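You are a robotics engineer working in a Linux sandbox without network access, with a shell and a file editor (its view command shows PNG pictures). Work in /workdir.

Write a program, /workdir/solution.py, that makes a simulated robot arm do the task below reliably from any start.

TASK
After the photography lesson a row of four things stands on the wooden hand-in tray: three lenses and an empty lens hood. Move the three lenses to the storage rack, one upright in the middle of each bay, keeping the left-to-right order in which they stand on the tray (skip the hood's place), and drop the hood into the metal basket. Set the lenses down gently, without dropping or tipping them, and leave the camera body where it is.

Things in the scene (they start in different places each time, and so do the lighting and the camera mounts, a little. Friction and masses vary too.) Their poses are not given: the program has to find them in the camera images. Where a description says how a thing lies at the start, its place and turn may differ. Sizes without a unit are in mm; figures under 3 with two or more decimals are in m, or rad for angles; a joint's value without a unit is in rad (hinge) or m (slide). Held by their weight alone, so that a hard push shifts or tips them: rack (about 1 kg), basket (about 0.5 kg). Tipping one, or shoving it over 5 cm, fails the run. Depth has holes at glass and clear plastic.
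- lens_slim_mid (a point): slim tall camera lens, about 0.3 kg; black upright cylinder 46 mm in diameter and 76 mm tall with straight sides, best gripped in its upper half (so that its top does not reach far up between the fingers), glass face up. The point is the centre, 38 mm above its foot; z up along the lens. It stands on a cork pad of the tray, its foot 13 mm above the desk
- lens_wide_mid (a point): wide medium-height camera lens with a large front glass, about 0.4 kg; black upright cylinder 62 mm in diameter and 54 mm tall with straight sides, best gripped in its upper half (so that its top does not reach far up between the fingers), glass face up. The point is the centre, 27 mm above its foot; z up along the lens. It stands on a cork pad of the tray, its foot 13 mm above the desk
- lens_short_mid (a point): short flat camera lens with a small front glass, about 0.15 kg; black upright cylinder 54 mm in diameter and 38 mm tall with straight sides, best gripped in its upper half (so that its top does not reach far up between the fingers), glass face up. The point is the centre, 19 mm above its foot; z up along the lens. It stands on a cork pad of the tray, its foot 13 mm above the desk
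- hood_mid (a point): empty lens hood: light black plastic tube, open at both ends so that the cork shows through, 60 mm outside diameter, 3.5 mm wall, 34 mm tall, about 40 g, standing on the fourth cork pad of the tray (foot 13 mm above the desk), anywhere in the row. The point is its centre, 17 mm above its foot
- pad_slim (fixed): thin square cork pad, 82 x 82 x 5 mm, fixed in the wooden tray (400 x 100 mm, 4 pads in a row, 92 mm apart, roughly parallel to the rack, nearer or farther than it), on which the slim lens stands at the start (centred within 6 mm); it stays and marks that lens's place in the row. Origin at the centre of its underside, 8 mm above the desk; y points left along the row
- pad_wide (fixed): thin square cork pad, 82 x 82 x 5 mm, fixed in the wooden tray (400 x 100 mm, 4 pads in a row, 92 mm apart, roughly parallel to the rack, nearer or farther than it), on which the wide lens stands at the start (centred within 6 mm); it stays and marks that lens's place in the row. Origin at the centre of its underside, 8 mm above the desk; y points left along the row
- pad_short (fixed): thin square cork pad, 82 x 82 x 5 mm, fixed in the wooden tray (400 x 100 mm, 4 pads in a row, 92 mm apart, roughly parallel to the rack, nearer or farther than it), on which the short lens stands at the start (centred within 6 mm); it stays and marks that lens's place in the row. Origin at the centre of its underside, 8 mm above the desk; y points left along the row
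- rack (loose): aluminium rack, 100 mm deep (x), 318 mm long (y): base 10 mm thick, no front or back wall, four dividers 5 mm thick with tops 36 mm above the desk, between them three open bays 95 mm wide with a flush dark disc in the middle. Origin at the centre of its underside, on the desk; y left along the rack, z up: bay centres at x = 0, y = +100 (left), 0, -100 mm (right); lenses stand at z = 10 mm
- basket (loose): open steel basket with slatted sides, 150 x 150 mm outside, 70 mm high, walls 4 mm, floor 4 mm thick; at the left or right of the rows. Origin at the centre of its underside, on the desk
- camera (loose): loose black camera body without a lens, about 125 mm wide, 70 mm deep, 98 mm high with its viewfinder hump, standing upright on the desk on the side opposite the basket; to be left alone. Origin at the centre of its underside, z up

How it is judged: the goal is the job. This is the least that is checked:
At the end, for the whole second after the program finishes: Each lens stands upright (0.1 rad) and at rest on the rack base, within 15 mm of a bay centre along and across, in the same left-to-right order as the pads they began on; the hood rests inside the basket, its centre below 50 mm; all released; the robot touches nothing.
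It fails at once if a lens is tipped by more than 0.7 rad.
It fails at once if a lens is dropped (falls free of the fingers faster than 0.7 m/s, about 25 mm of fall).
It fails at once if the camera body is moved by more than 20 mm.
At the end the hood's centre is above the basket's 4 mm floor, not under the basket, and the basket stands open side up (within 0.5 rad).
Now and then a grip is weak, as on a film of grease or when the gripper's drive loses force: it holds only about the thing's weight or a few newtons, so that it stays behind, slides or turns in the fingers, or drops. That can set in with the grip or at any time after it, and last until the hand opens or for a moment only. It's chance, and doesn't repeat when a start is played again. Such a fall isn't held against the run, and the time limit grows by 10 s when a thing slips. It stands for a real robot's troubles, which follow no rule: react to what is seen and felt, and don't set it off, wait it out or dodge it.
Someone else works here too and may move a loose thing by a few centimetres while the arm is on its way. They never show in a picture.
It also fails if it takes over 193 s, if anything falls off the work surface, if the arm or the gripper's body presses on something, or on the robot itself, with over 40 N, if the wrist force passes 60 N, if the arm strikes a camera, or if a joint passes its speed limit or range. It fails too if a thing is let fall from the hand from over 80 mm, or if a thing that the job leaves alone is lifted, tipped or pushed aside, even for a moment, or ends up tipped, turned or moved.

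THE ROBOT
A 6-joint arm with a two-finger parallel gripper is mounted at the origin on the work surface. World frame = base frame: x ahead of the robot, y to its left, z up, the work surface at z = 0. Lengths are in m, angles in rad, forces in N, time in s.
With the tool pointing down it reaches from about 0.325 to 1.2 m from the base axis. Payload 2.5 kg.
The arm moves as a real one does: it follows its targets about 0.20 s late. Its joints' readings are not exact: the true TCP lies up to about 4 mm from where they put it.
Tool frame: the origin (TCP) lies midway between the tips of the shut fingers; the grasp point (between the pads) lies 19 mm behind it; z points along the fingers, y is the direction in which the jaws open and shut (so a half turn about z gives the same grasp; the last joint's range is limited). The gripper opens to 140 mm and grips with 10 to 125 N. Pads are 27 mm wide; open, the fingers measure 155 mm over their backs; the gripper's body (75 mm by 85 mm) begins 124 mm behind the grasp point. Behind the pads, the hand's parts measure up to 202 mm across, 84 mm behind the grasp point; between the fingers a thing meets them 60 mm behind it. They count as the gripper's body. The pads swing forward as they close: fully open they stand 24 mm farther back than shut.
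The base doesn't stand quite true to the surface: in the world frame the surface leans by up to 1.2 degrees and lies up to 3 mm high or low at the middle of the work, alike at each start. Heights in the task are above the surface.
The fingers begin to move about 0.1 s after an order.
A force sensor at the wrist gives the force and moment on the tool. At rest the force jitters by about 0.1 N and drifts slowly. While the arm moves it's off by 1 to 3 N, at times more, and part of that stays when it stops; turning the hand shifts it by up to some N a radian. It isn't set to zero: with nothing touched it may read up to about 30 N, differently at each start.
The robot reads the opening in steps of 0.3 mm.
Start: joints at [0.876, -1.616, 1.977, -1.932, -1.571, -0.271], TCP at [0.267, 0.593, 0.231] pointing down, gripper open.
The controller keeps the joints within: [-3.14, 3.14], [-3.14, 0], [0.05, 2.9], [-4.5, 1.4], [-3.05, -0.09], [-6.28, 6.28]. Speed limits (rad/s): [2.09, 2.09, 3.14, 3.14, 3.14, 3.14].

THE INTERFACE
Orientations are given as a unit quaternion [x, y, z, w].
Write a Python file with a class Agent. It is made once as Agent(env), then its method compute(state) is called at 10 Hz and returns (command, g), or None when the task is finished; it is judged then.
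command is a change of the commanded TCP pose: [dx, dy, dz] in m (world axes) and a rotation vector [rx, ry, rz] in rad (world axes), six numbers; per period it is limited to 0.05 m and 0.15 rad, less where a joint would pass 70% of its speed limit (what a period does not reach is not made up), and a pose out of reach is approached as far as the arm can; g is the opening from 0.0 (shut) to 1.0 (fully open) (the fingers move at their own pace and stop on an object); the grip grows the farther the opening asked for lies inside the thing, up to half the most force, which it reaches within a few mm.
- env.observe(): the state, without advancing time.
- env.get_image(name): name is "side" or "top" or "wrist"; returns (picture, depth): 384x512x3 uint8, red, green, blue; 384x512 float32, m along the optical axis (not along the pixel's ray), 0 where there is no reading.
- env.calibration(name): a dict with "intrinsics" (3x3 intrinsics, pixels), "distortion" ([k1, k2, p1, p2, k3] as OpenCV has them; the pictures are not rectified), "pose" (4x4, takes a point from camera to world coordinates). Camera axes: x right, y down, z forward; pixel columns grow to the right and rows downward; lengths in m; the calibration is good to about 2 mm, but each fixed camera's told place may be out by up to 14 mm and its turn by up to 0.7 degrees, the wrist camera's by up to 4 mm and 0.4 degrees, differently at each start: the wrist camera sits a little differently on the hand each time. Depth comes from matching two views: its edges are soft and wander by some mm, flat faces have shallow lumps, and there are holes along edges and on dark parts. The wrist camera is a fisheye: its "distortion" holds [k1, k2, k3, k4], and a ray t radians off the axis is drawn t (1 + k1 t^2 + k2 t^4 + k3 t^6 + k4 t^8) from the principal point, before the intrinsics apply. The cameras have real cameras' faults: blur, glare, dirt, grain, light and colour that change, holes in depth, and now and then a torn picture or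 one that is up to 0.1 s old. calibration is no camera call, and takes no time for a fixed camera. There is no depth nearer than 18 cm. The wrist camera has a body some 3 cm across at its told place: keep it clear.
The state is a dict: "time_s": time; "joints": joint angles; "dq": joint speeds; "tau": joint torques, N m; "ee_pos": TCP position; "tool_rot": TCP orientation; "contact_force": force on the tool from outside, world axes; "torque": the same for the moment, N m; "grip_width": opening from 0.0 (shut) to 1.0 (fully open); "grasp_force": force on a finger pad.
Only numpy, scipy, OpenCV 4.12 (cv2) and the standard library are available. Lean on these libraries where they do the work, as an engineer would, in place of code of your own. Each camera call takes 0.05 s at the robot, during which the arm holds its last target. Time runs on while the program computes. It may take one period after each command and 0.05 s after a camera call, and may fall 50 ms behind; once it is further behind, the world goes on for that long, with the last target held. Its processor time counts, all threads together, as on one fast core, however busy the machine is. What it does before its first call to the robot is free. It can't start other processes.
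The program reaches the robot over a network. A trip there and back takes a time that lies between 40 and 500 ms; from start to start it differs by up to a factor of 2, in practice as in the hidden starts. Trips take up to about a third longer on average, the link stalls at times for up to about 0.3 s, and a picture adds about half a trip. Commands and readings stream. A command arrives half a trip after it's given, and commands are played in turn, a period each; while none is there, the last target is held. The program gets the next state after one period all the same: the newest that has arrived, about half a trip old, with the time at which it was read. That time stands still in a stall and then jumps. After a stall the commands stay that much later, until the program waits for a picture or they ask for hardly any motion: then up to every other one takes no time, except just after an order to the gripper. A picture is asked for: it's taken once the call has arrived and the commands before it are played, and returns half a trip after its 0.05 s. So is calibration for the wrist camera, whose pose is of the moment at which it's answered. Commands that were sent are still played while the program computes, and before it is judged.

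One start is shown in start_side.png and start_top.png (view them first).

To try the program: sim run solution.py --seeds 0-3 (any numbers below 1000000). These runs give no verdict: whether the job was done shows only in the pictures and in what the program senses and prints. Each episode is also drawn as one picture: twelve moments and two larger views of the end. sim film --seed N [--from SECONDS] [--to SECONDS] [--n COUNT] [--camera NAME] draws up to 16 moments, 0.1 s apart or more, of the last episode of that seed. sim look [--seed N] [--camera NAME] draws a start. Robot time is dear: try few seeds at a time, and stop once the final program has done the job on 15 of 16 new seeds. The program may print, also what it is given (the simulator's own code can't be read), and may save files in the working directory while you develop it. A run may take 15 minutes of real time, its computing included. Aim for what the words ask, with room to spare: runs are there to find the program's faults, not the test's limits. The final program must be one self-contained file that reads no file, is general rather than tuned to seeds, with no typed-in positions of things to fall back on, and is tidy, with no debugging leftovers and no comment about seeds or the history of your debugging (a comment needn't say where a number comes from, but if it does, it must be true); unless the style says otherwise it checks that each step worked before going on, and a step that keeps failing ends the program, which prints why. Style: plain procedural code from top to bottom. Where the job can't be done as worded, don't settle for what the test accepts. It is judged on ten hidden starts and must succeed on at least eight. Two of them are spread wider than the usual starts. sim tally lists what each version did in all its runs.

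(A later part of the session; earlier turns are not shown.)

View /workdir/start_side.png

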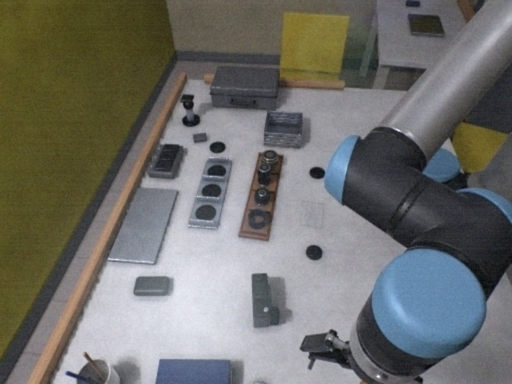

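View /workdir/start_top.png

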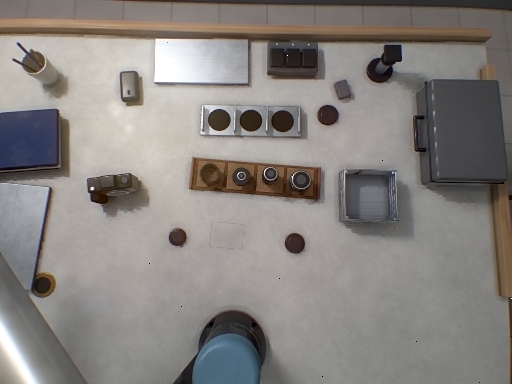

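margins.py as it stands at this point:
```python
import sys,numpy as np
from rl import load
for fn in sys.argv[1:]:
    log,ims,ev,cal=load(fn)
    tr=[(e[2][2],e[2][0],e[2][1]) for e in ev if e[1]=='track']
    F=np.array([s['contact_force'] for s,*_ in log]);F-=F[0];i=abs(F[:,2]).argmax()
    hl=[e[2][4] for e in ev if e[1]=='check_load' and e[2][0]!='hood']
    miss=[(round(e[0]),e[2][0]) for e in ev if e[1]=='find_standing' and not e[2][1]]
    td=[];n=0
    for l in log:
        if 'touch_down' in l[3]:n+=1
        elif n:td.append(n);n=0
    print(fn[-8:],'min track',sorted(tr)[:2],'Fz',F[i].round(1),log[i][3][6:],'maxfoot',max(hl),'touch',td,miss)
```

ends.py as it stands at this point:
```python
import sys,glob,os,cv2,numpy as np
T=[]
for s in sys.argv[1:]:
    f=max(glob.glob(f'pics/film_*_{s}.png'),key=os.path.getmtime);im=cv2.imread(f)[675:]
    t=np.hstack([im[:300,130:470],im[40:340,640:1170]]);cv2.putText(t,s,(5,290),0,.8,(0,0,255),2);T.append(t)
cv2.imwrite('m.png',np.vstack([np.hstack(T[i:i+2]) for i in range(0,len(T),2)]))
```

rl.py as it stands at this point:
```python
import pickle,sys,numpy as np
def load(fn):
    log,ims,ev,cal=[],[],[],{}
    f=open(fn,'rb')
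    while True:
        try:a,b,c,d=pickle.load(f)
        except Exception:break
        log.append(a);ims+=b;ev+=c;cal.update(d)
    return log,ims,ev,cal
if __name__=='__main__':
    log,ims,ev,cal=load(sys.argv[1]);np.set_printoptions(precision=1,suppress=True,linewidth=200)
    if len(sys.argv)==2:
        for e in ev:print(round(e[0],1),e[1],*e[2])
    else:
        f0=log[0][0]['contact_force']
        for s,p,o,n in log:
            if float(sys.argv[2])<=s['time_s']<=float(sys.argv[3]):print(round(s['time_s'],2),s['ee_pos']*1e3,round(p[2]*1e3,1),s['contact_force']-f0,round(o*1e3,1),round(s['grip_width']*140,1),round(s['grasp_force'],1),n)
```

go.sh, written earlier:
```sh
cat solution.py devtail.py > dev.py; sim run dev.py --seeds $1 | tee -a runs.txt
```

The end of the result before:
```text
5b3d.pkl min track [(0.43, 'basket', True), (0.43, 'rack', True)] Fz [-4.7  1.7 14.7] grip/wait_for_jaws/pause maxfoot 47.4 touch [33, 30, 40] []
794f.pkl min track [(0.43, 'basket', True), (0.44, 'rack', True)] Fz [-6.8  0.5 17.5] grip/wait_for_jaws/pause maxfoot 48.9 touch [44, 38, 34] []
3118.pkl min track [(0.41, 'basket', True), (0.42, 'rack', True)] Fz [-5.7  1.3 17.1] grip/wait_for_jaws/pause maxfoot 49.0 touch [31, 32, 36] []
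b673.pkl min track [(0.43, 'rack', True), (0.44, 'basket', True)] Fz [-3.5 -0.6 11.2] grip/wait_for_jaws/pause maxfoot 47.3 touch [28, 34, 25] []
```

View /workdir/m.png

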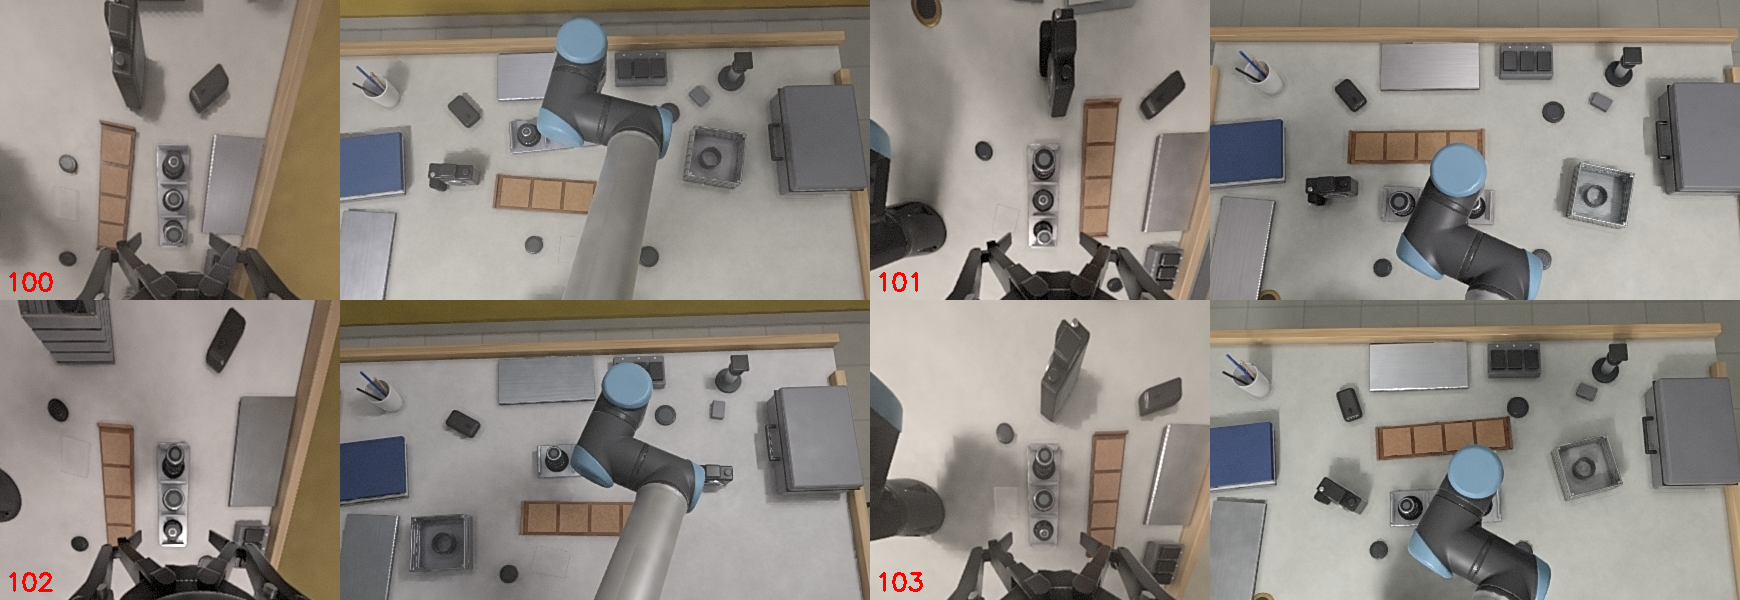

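```bash
cd /workdir; bash go.sh 104-107 | grep -v drawn | tee last.txt; python3 margins.py $(grep -o 'data/r_.*pkl' last.txt)
```

```text
seed 104: ran (109.96 s, 3.87 s of it while the program computed)
  peaks (forces smoothed over 0.04 s; joint_speed as a share of its limit): {'wrist_N': 9.53, 'joint_speed': 0.44}
  printed:
    data/r_219521_c8e9.pkl
    The wide lens is in the rack, 1 mm from its goal.
    The grip on the slim lens is weak: 5.9 N.
    The slim lens is in the rack, 2 mm from its goal.
    The short lens is in the rack, 3 mm from its goal.
    The hood is in the basket, 3 mm from its goal.
    Done: the lenses stand in the rack and the hood is in the basket.
seed 105: ran (105.75 s, 4.34 s of it while the program computed)
  peaks (forces smoothed over 0.04 s; joint_speed as a share of its limit): {'wrist_N': 12.45, 'joint_speed': 0.44}; upsets: ['rack was moved 29 mm at 22.6 s']
  printed:
    data/r_219521_dd86.pkl
    The grip on the slim lens is weak: 12.1 N.
    The slim lens is in the rack, 3 mm from its goal.
    The short lens is in the rack, 0 mm from its goal.
    The wide lens is in the rack, 1 mm from its goal.
    The hood is in the basket, 2 mm from its goal.
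    Done: the lenses stand in the rack and the hood is in the basket.
seed 106: ran (113.19 s, 4.08 s of it while the program computed)
  peaks (forces smoothed over 0.04 s; joint_speed as a share of its limit): {'wrist_N': 9.76, 'joint_speed': 0.43}
  printed:
    data/r_219521_fb13.pkl
    The wide lens is in the rack, 2 mm from its goal.
    The slim lens is in the rack, 1 mm from its goal.
    The short lens is in the rack, 0 mm from its goal.
    The hood is in the basket, 2 mm from its goal.
    Done: the lenses stand in the rack and the hood is in the basket.
seed 107: ran (110.56 s, 4.1 s of it while the program computed)
  peaks (forces smoothed over 0.04 s; joint_speed as a share of its limit): {'wrist_N': 11.13, 'joint_speed': 0.43}
  printed:
    data/r_219521_f086.pkl
    The wide lens is in the rack, 1 mm from its goal.
    The slim lens is in the rack, 1 mm from its goal.
    The grip on the hood is weak: 3.6 N.
    The hood is in the basket, 2 mm from its goal.
    The short lens is in the rack, 2 mm from its goal.
    Done: the lenses stand in the rack and the hood is in the basket.
4 run
c8e9.pkl min track [(0.4, 'basket', True), (0.46, 'rack', True)] Fz [-2.5  1.9 12.3] grip/wait_for_jaws/pause maxfoot 49.1 touch [29, 27, 32] []
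dd86.pkl min track [(0.4, 'basket', True), (0.44, 'rack', True)] Fz [-5.1  0.9 16. ] grip/wait_for_jaws/pause maxfoot 49.3 touch [27, 35, 26] []
fb13.pkl min track [(0.42, 'basket', True), (0.45, 'rack', True)] Fz [-2.5  1.3  9.7] let_go/open_to/pause maxfoot 48.5 touch [34, 37, 41] []
f086.pkl min track [(0.43, 'rack', True), (0.44, 'rack', True)] Fz [-1.8  1.9 10.1] grip/wait_for_jaws/pause maxfoot 50.3 touch [29, 28, 38] []
```

```bash
cd /workdir; bash go.sh 108-111 | grep -v drawn | tee last.txt; python3 margins.py $(grep -o 'data/r_.*pkl' last.txt); if [ $(grep -c Done: last.txt) = 4 ]; then bash go.sh 112-115 | grep -v drawn | tee last.txt; python3 margins.py $(grep -o 'data/r_.*pkl' last.txt); fi
```

```text
seed 108: ran (117.72 s, 4.2 s of it while the program computed)
  peaks (forces smoothed over 0.04 s; joint_speed as a share of its limit): {'wrist_N': 10.45, 'joint_speed': 0.44}; upsets: ['rack was moved 27 mm at 13.6 s']
  printed:
    data/r_219635_dbea.pkl
    The short lens is in the rack, 1 mm from its goal.
    The wide lens is in the rack, 2 mm from its goal.
    The slim lens is in the rack, 2 mm from its goal.
    The hood is in the basket, 2 mm from its goal.
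    Done: the lenses stand in the rack and the hood is in the basket.
seed 109: ran (113.51 s, 4.86 s of it while the program computed)
  peaks (forces smoothed over 0.04 s; joint_speed as a share of its limit): {'wrist_N': 8.95, 'joint_speed': 0.43}
  printed:
    data/r_219635_ba8d.pkl
    The short lens is in the rack, 1 mm from its goal.
    At 42.9 s the wide lens slipped out of the fingers.
    The wide lens is in the rack, 1 mm from its goal.
    The slim lens is in the rack, 0 mm from its goal.
    The hood is in the basket, 0 mm from its goal.
    Done: the lenses stand in the rack and the hood is in the basket.
seed 110: ran (108.29 s, 4.1 s of it while the program computed)
  peaks (forces smoothed over 0.04 s; joint_speed as a share of its limit): {'wrist_N': 7.8, 'joint_speed': 0.48}
  printed:
    data/r_219635_2a5e.pkl
    The slim lens is in the rack, 1 mm from its goal.
    The hood is in the basket, 0 mm from its goal.
    The short lens is in the rack, 2 mm from its goal.
    The wide lens is in the rack, 1 mm from its goal.
    Done: the lenses stand in the rack and the hood is in the basket.
seed 111: ran (106.35 s, 4.2 s of it while the program computed)
  peaks (forces smoothed over 0.04 s; joint_speed as a share of its limit): {'wrist_N': 13.13, 'joint_speed': 0.43}
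  printed:
    data/r_219635_c0ac.pkl
    The short lens is in the rack, 1 mm from its goal.
    The wide lens is in the rack, 1 mm from its goal.
    The slim lens is in the rack, 0 mm from its goal.
    The hood is in the basket, 0 mm from its goal.
    Done: the lenses stand in the rack and the hood is in the basket.
4 run
dbea.pkl min track [(0.43, 'rack', True), (0.46, 'rack', True)] Fz [-2.1  1.6 14.4] grip/wait_for_jaws/pause maxfoot 60.6 touch [39, 27, 31] []
ba8d.pkl min track [(0.42, 'rack', True), (0.43, 'basket', True)] Fz [-2.3  0.4 10.7] grip/wait_for_jaws/pause maxfoot 47.5 touch [35, 25, 24] []
2a5e.pkl min track [(0.4, 'rack', True), (0.42, 'rack', True)] Fz [-1.4  1.5  7.7] let_go/open_to/pause maxfoot 47.5 touch [31, 37, 29] []
c0ac.pkl min track [(0.42, 'rack', True), (0.42, 'rack', True)] Fz [-3.   1.4 12.3] grip/wait_for_jaws/pause maxfoot 60.8 touch [37, 30, 29] []
seed 112: ran (103.57 s, 4.48 s of it while the program computed)
  peaks (forces smoothed over 0.04 s; joint_speed as a share of its limit): {'wrist_N': 10.73, 'joint_speed': 0.44}
  printed:
    data/r_219746_50f6.pkl
    The short lens is in the rack, 2 mm from its goal.
    The slim lens is in the rack, 0 mm from its goal.
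    The wide lens is in the rack, 1 mm from its goal.
    The hood is in the basket, 2 mm from its goal.
    Done: the lenses stand in the rack and the hood is in the basket.
seed 113: ran (109.01 s, 4.32 s of it while the program computed)
  peaks (forces smoothed over 0.04 s; joint_speed as a share of its limit): {'wrist_N': 12.18, 'joint_speed': 0.43}
  printed:
    data/r_219746_baf0.pkl
    The wide lens is in the rack, 3 mm from its goal.
    The short lens is in the rack, 1 mm from its goal.
    The slim lens is in the rack, 1 mm from its goal.
    The hood is in the basket, 2 mm from its goal.
    Done: the lenses stand in the rack and the hood is in the basket.
seed 114: ran (120.84 s, 4.28 s of it while the program computed)
  peaks (forces smoothed over 0.04 s; joint_speed as a share of its limit): {'wrist_N': 12.08, 'joint_speed': 0.43}
  printed:
    data/r_219746_6d5d.pkl
    The short lens is in the rack, 1 mm from its goal.
    The slim lens is in the rack, 0 mm from its goal.
    The hood is in the basket, 0 mm from its goal.
    The wide lens is in the rack, 2 mm from its goal.
    Done: the lenses stand in the rack and the hood is in the basket.
seed 115: ran (109.58 s, 4.19 s of it while the program computed)
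  peaks (forces smoothed over 0.04 s; joint_speed as a share of its limit): {'wrist_N': 10.63, 'joint_speed': 0.44}
  printed:
    data/r_219746_757a.pkl
    The short lens is in the rack, 0 mm from its goal.
    The hood is in the basket, 0 mm from its goal.
    The grip on the wide lens is weak: 14.3 N.
    The wide lens is in the rack, 1 mm from its goal.
    The slim lens is in the rack, 0 mm from its goal.
    Done: the lenses stand in the rack and the hood is in the basket.
4 run
50f6.pkl min track [(0.38, 'basket', True), (0.44, 'rack', True)] Fz [-4.5  0.4 11.7] grip/wait_for_jaws/pause maxfoot 49.4 touch [35, 26, 24] []
baf0.pkl min track [(0.42, 'rack', True), (0.44, 'basket', True)] Fz [-5.   3.8 18.2] grip/wait_for_jaws/pause maxfoot 59.6 touch [27, 33, 25] []
6d5d.pkl min track [(0.42, 'basket', True), (0.44, 'rack', True)] Fz [-4.   0.8 11.6] let_go/open_to/pause maxfoot 48.0 touch [40, 33, 33] []
757a.pkl min track [(0.44, 'basket', True), (0.44, 'rack', True)] Fz [-4.9  1.3 16.1] grip/wait_for_jaws/pause maxfoot 48.4 touch [37, 22, 28] []
```

```bash
cd /workdir; python3 ends.py $(seq 104 115); python3 - <<'E'
import re,cv2,numpy as np,solution as S
from rl import load
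T=[]
for seed,fn in re.findall(r'seed (1\d\d): ran.*?(data/r_\S+pkl)',open('runs.txt').read(),re.S):
    log,ims,ev,cal=load(fn);c=cal['top']
    v=S.make_view(ims[0][2],S.pixel_rays(c,False),c['pose']);t=S.find_frame(v,'t',S.tray_shape,.226)
    p=(np.r_[t.xy,.04]-c['pose'][:3,3])@c['pose'][:3,:3];u=c['intrinsics']@p/p[2]
    a=cv2.getRectSubPix(np.mean([i[1] for i in ims[:3]],0).astype('u1'),(150,50),(u[0],u[1]))
    s=ims[-1][3];w=ims[-1][1][85:220,238:283]
    w=np.rot90(w,1 if S.tool_pose(s)[1,0]>0 else -1)
    x=np.vstack([cv2.resize(np.ascontiguousarray(i),(450,150),interpolation=cv2.INTER_CUBIC) for i in(a,w)])[...,::-1].copy()
    cv2.putText(x,seed,(2,18),0,.6,(0,0,255),2);T.append(cv2.copyMakeBorder(x,4,4,4,4,0))
cv2.imwrite('m0.png',np.vstack([np.hstack(T[i:i+4]) for i in range(0,16,4)]))
E
sim tally; cmp <(head -n $(wc -l < solution.py) dev.py) solution.py && echo same; grep -nE 'open\(|pickle|seed' solution.py; python3 rl.py data/r_219635_ba8d.pkl 41 43 | awk 'NR%2'
```

View /workdir/m0.png

View /workdir/m.png

```text
version 1, cap.py: 2 runs, on seeds 0-1; peak wrist force 0 N, highest fall 0 mm, largest shift of a thing to be left alone 0 mm
version 2, probe.py: 1 runs, on seeds 0; peak wrist force 47 N, highest fall 0 mm, largest shift of a thing to be left alone 0 mm
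version 3, dev.py: 2 runs, on seeds 0-1; peak wrist force 1 N, highest fall 0 mm, largest shift of a thing to be left alone 0 mm
version 4, dev.py: 2 runs, on seeds 0-1; peak wrist force 11 N, highest fall 12 mm, largest shift of a thing to be left alone 0 mm
version 5, dev.py: 8 runs, on seeds 2-9; peak wrist force 8 N, highest fall 0 mm, largest shift of a thing to be left alone 0 mm
version 6, dev.py: 2 runs, on seeds 2-3; peak wrist force 10 N, highest fall 8 mm, largest shift of a thing to be left alone 0 mm
version 7, devi.py: 2 runs, on seeds 4-5; peak wrist force 17 N, highest fall 27 mm, largest shift of a thing to be left alone 0 mm
version 8, devi.py: 2 runs, on seeds 6-7; peak wrist force 15 N, highest fall 47 mm, largest shift of a thing to be left alone 0 mm
version 9, dev.py: 16 runs, on seeds 100-115; peak wrist force 16 N, highest fall 9 mm, largest shift of a thing to be left alone 0 mm
The program as it stands hasn't run.
same
41.01 [699.9  19.7  33. ] 41.6 [ 0.7 -0.1  1.4] 58.1 59.5 18.2 store/deliver/lift/carry
41.21 [699.9  19.7  32.9] 57.7 [ 0.9 -0.2  1.5] 58.1 59.5 18.2 store/deliver/lift/carry
41.31 [699.9  19.7  33. ] 66.4 [ 0.6 -0.2  1.4] 58.1 59.5 18.2 store/deliver/lift/carry
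41.61 [699.7  19.8  39.8] 66.4 [ 1.3 -0.3 -1.7] 58.1 59.5 15.3 store/deliver/lift/carry
41.77 [699.9  19.7  47.6] 66.4 [ 1.6 -0.2 -1.5] 58.1 59.2 16.8 store/deliver/lift/carry
41.96 [699.8  19.8  57.2] 66.4 [ 0.4 -0.1 -1.2] 58.1 58.7 14.7 store/deliver/lift/carry
42.21 [700.   19.7  65.4] 75.0 [ 0.5 -0.2  0.1] 58.1 58.1 0.0 store/deliver/lift/carry/rise/glide
42.38 [699.9  19.7  66.2] 93.9 [ 0.6 -0.1  0.2] 58.1 58.1 0.0 store/deliver/lift/carry/rise/glide
42.58 [699.8  19.7  66.4] 112.8 [ 0.9 -0.2 -0.1] 58.1 58.1 0.0 store/deliver/lift/carry/rise/glide
42.8 [699.7  19.8  72.5] 121.4 [1.1 0.2 0. ] 58.1 58.1 0.0 store/deliver/lift/carry/rise/glide
42.99 [699.8  19.7  87.3] 121.4 [ 0.8 -0.2  0.9] 62.0 58.1 0.0 store/let_go/open_to/pause
```

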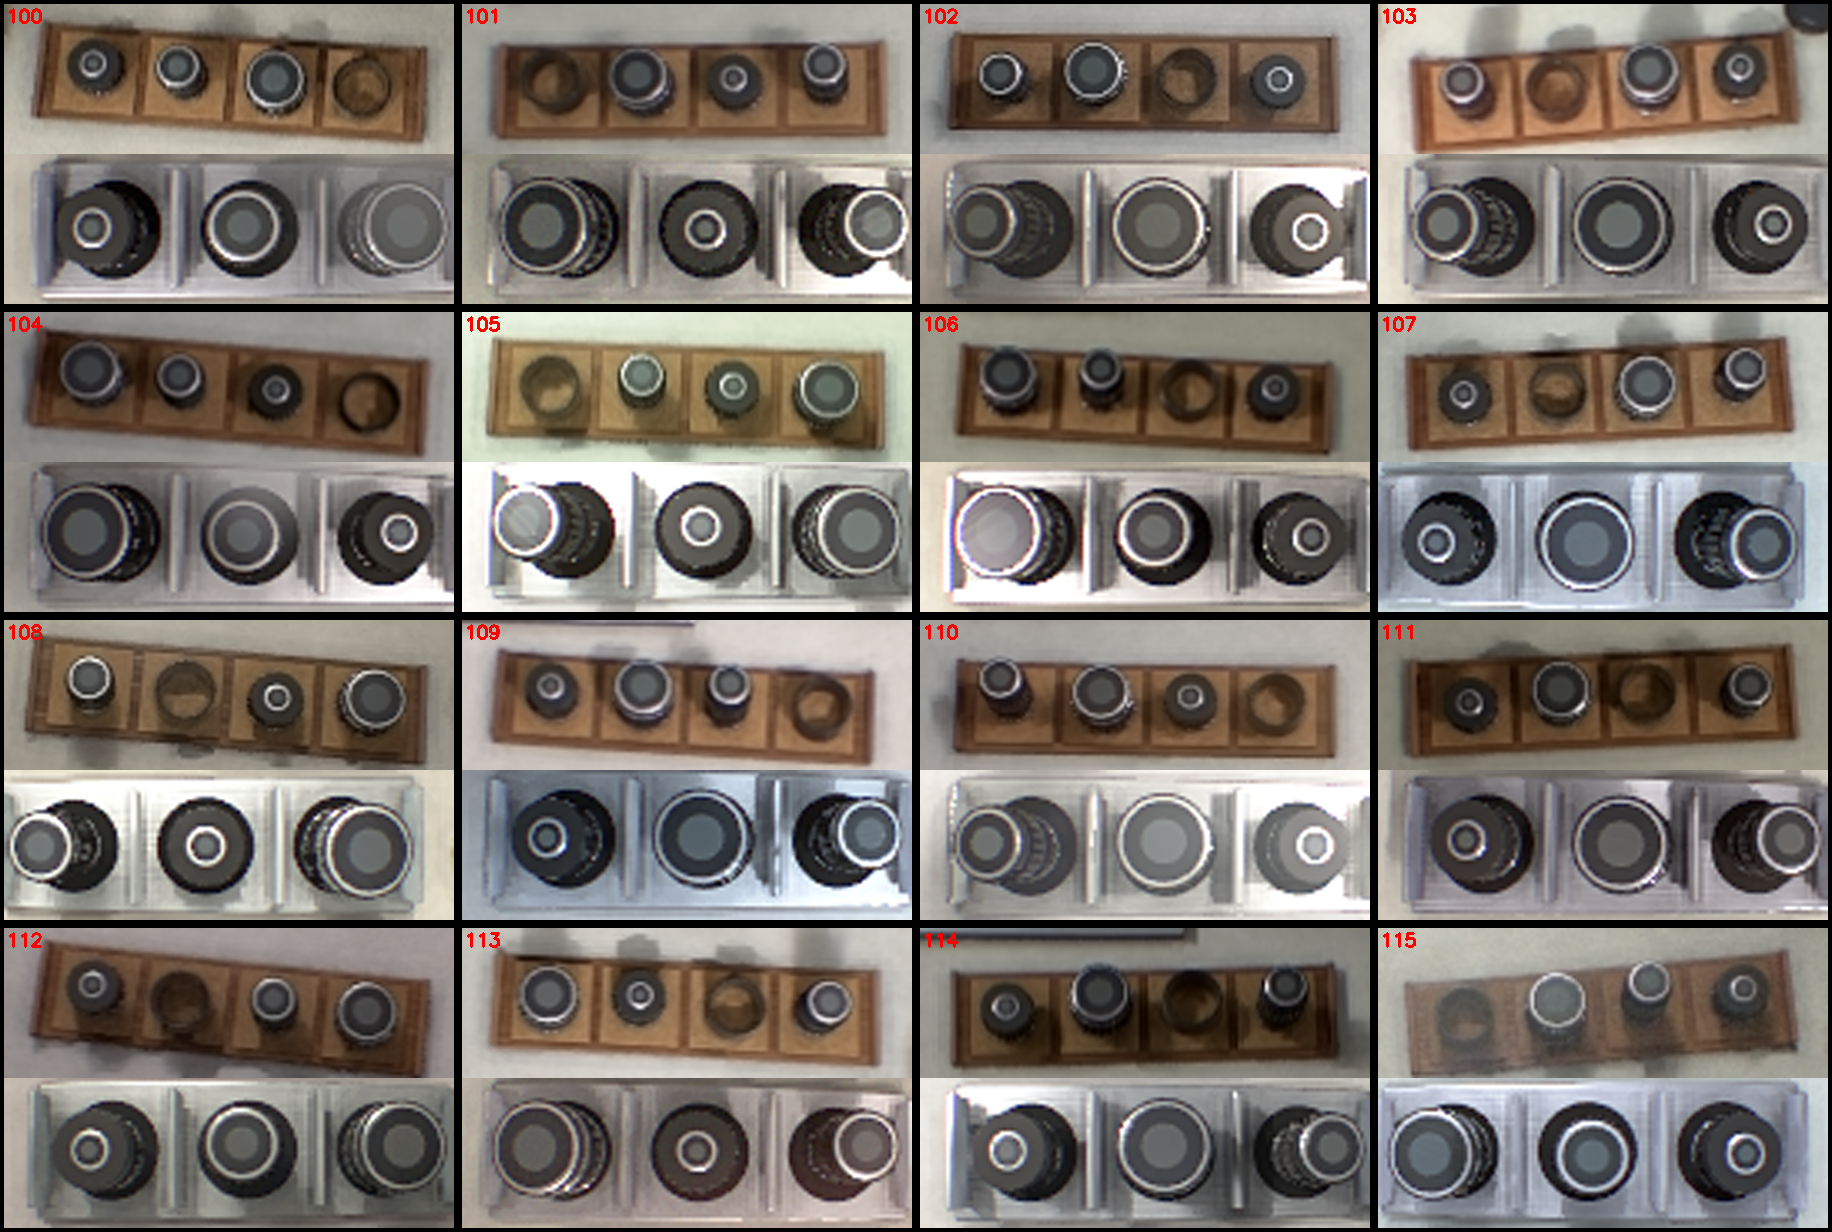

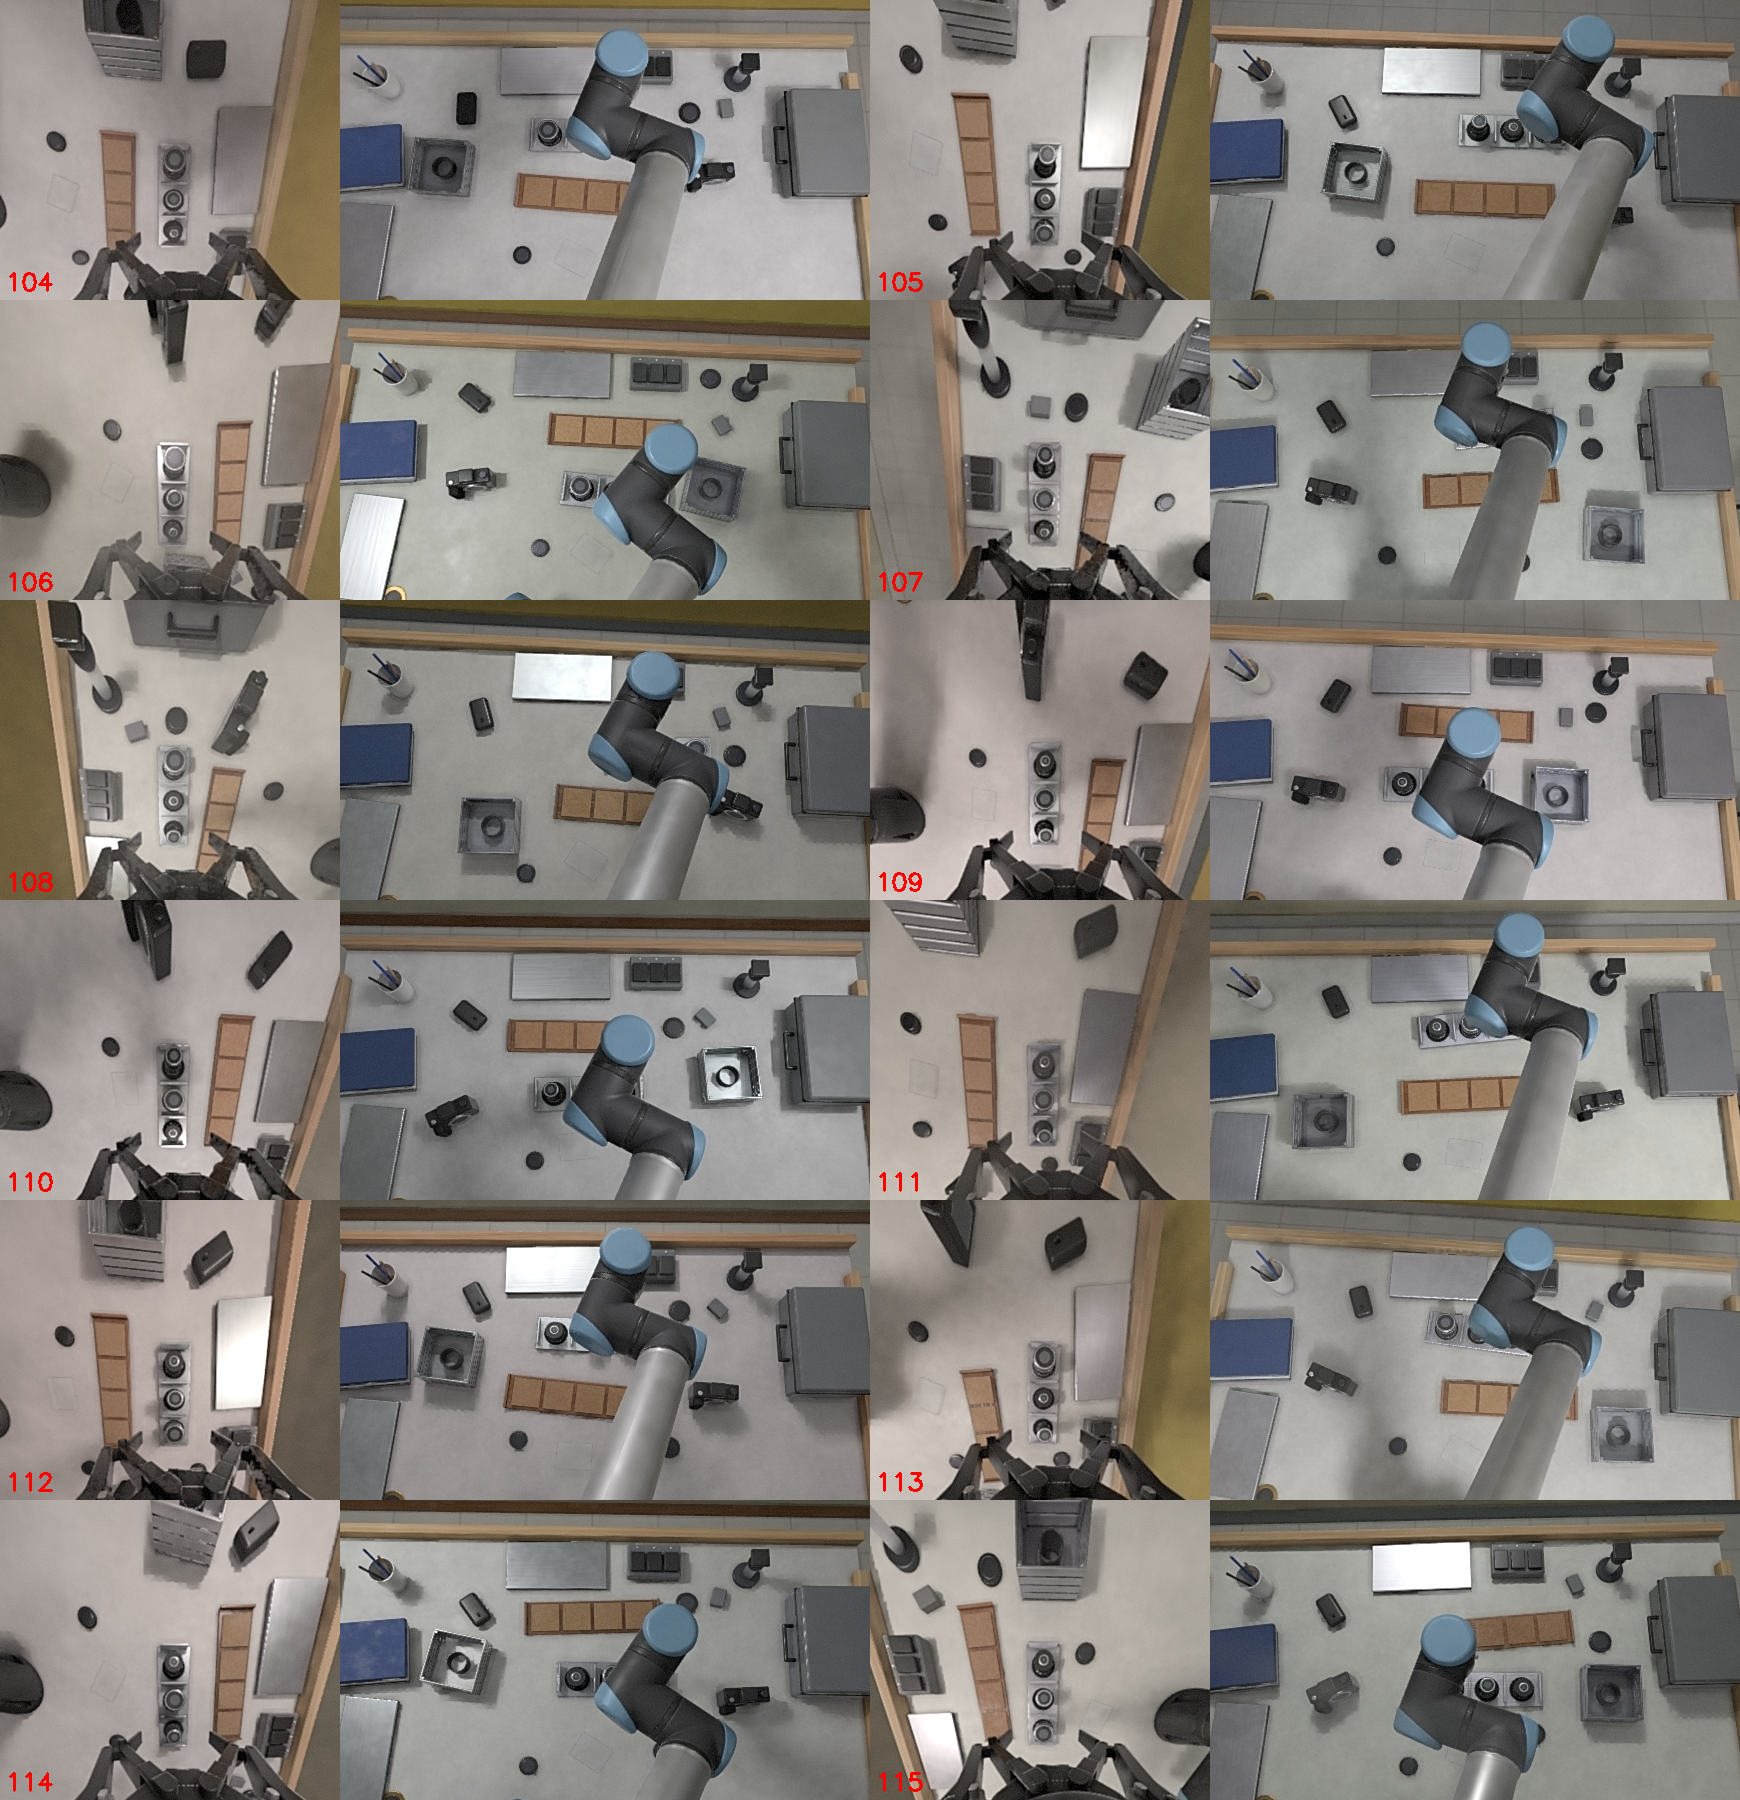

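```bash
cd /workdir; sim run solution.py --seeds 116; sim tally | tail -2; cp $(ls -t pics/film_*_116.png | head -1) m.png
```

View /workdir/m.png

```text
seed 116: ran (121.18 s, 3.3 s of it while the program computed)
  peaks (forces smoothed over 0.04 s; joint_speed as a share of its limit): {'wrist_N': 12.56, 'joint_speed': 0.44}
  printed:
    The slim lens is in the rack, 0 mm from its goal.
    The short lens is in the rack, 0 mm from its goal.
    The wide lens is in the rack, 0 mm from its goal.
    The hood is in the basket, 2 mm from its goal.
    Done: the lenses stand in the rack and the hood is in the basket.
seed 116 drawn, picture: /workdir/pics/film_38_116.png
1 run
version 9, dev.py: 16 runs, on seeds 100-115; peak wrist force 16 N, highest fall 9 mm, largest shift of a thing to be left alone 0 mm
version 10, solution.py as it stands: 1 runs, on seeds 116; peak wrist force 13 N, highest fall 6 mm, largest shift of a thing to be left alone 0 mm
```

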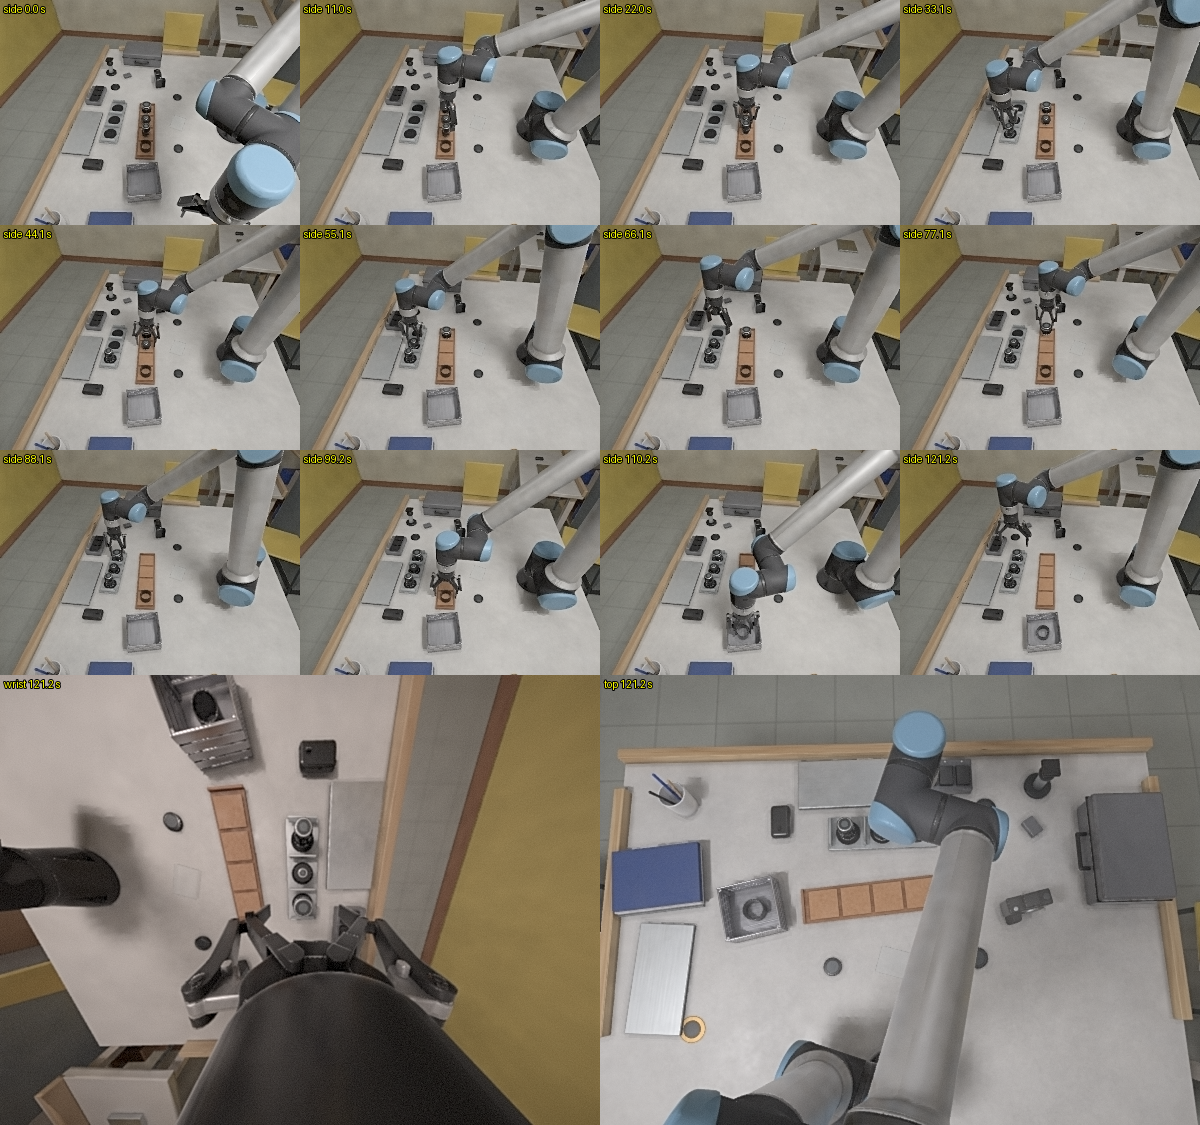

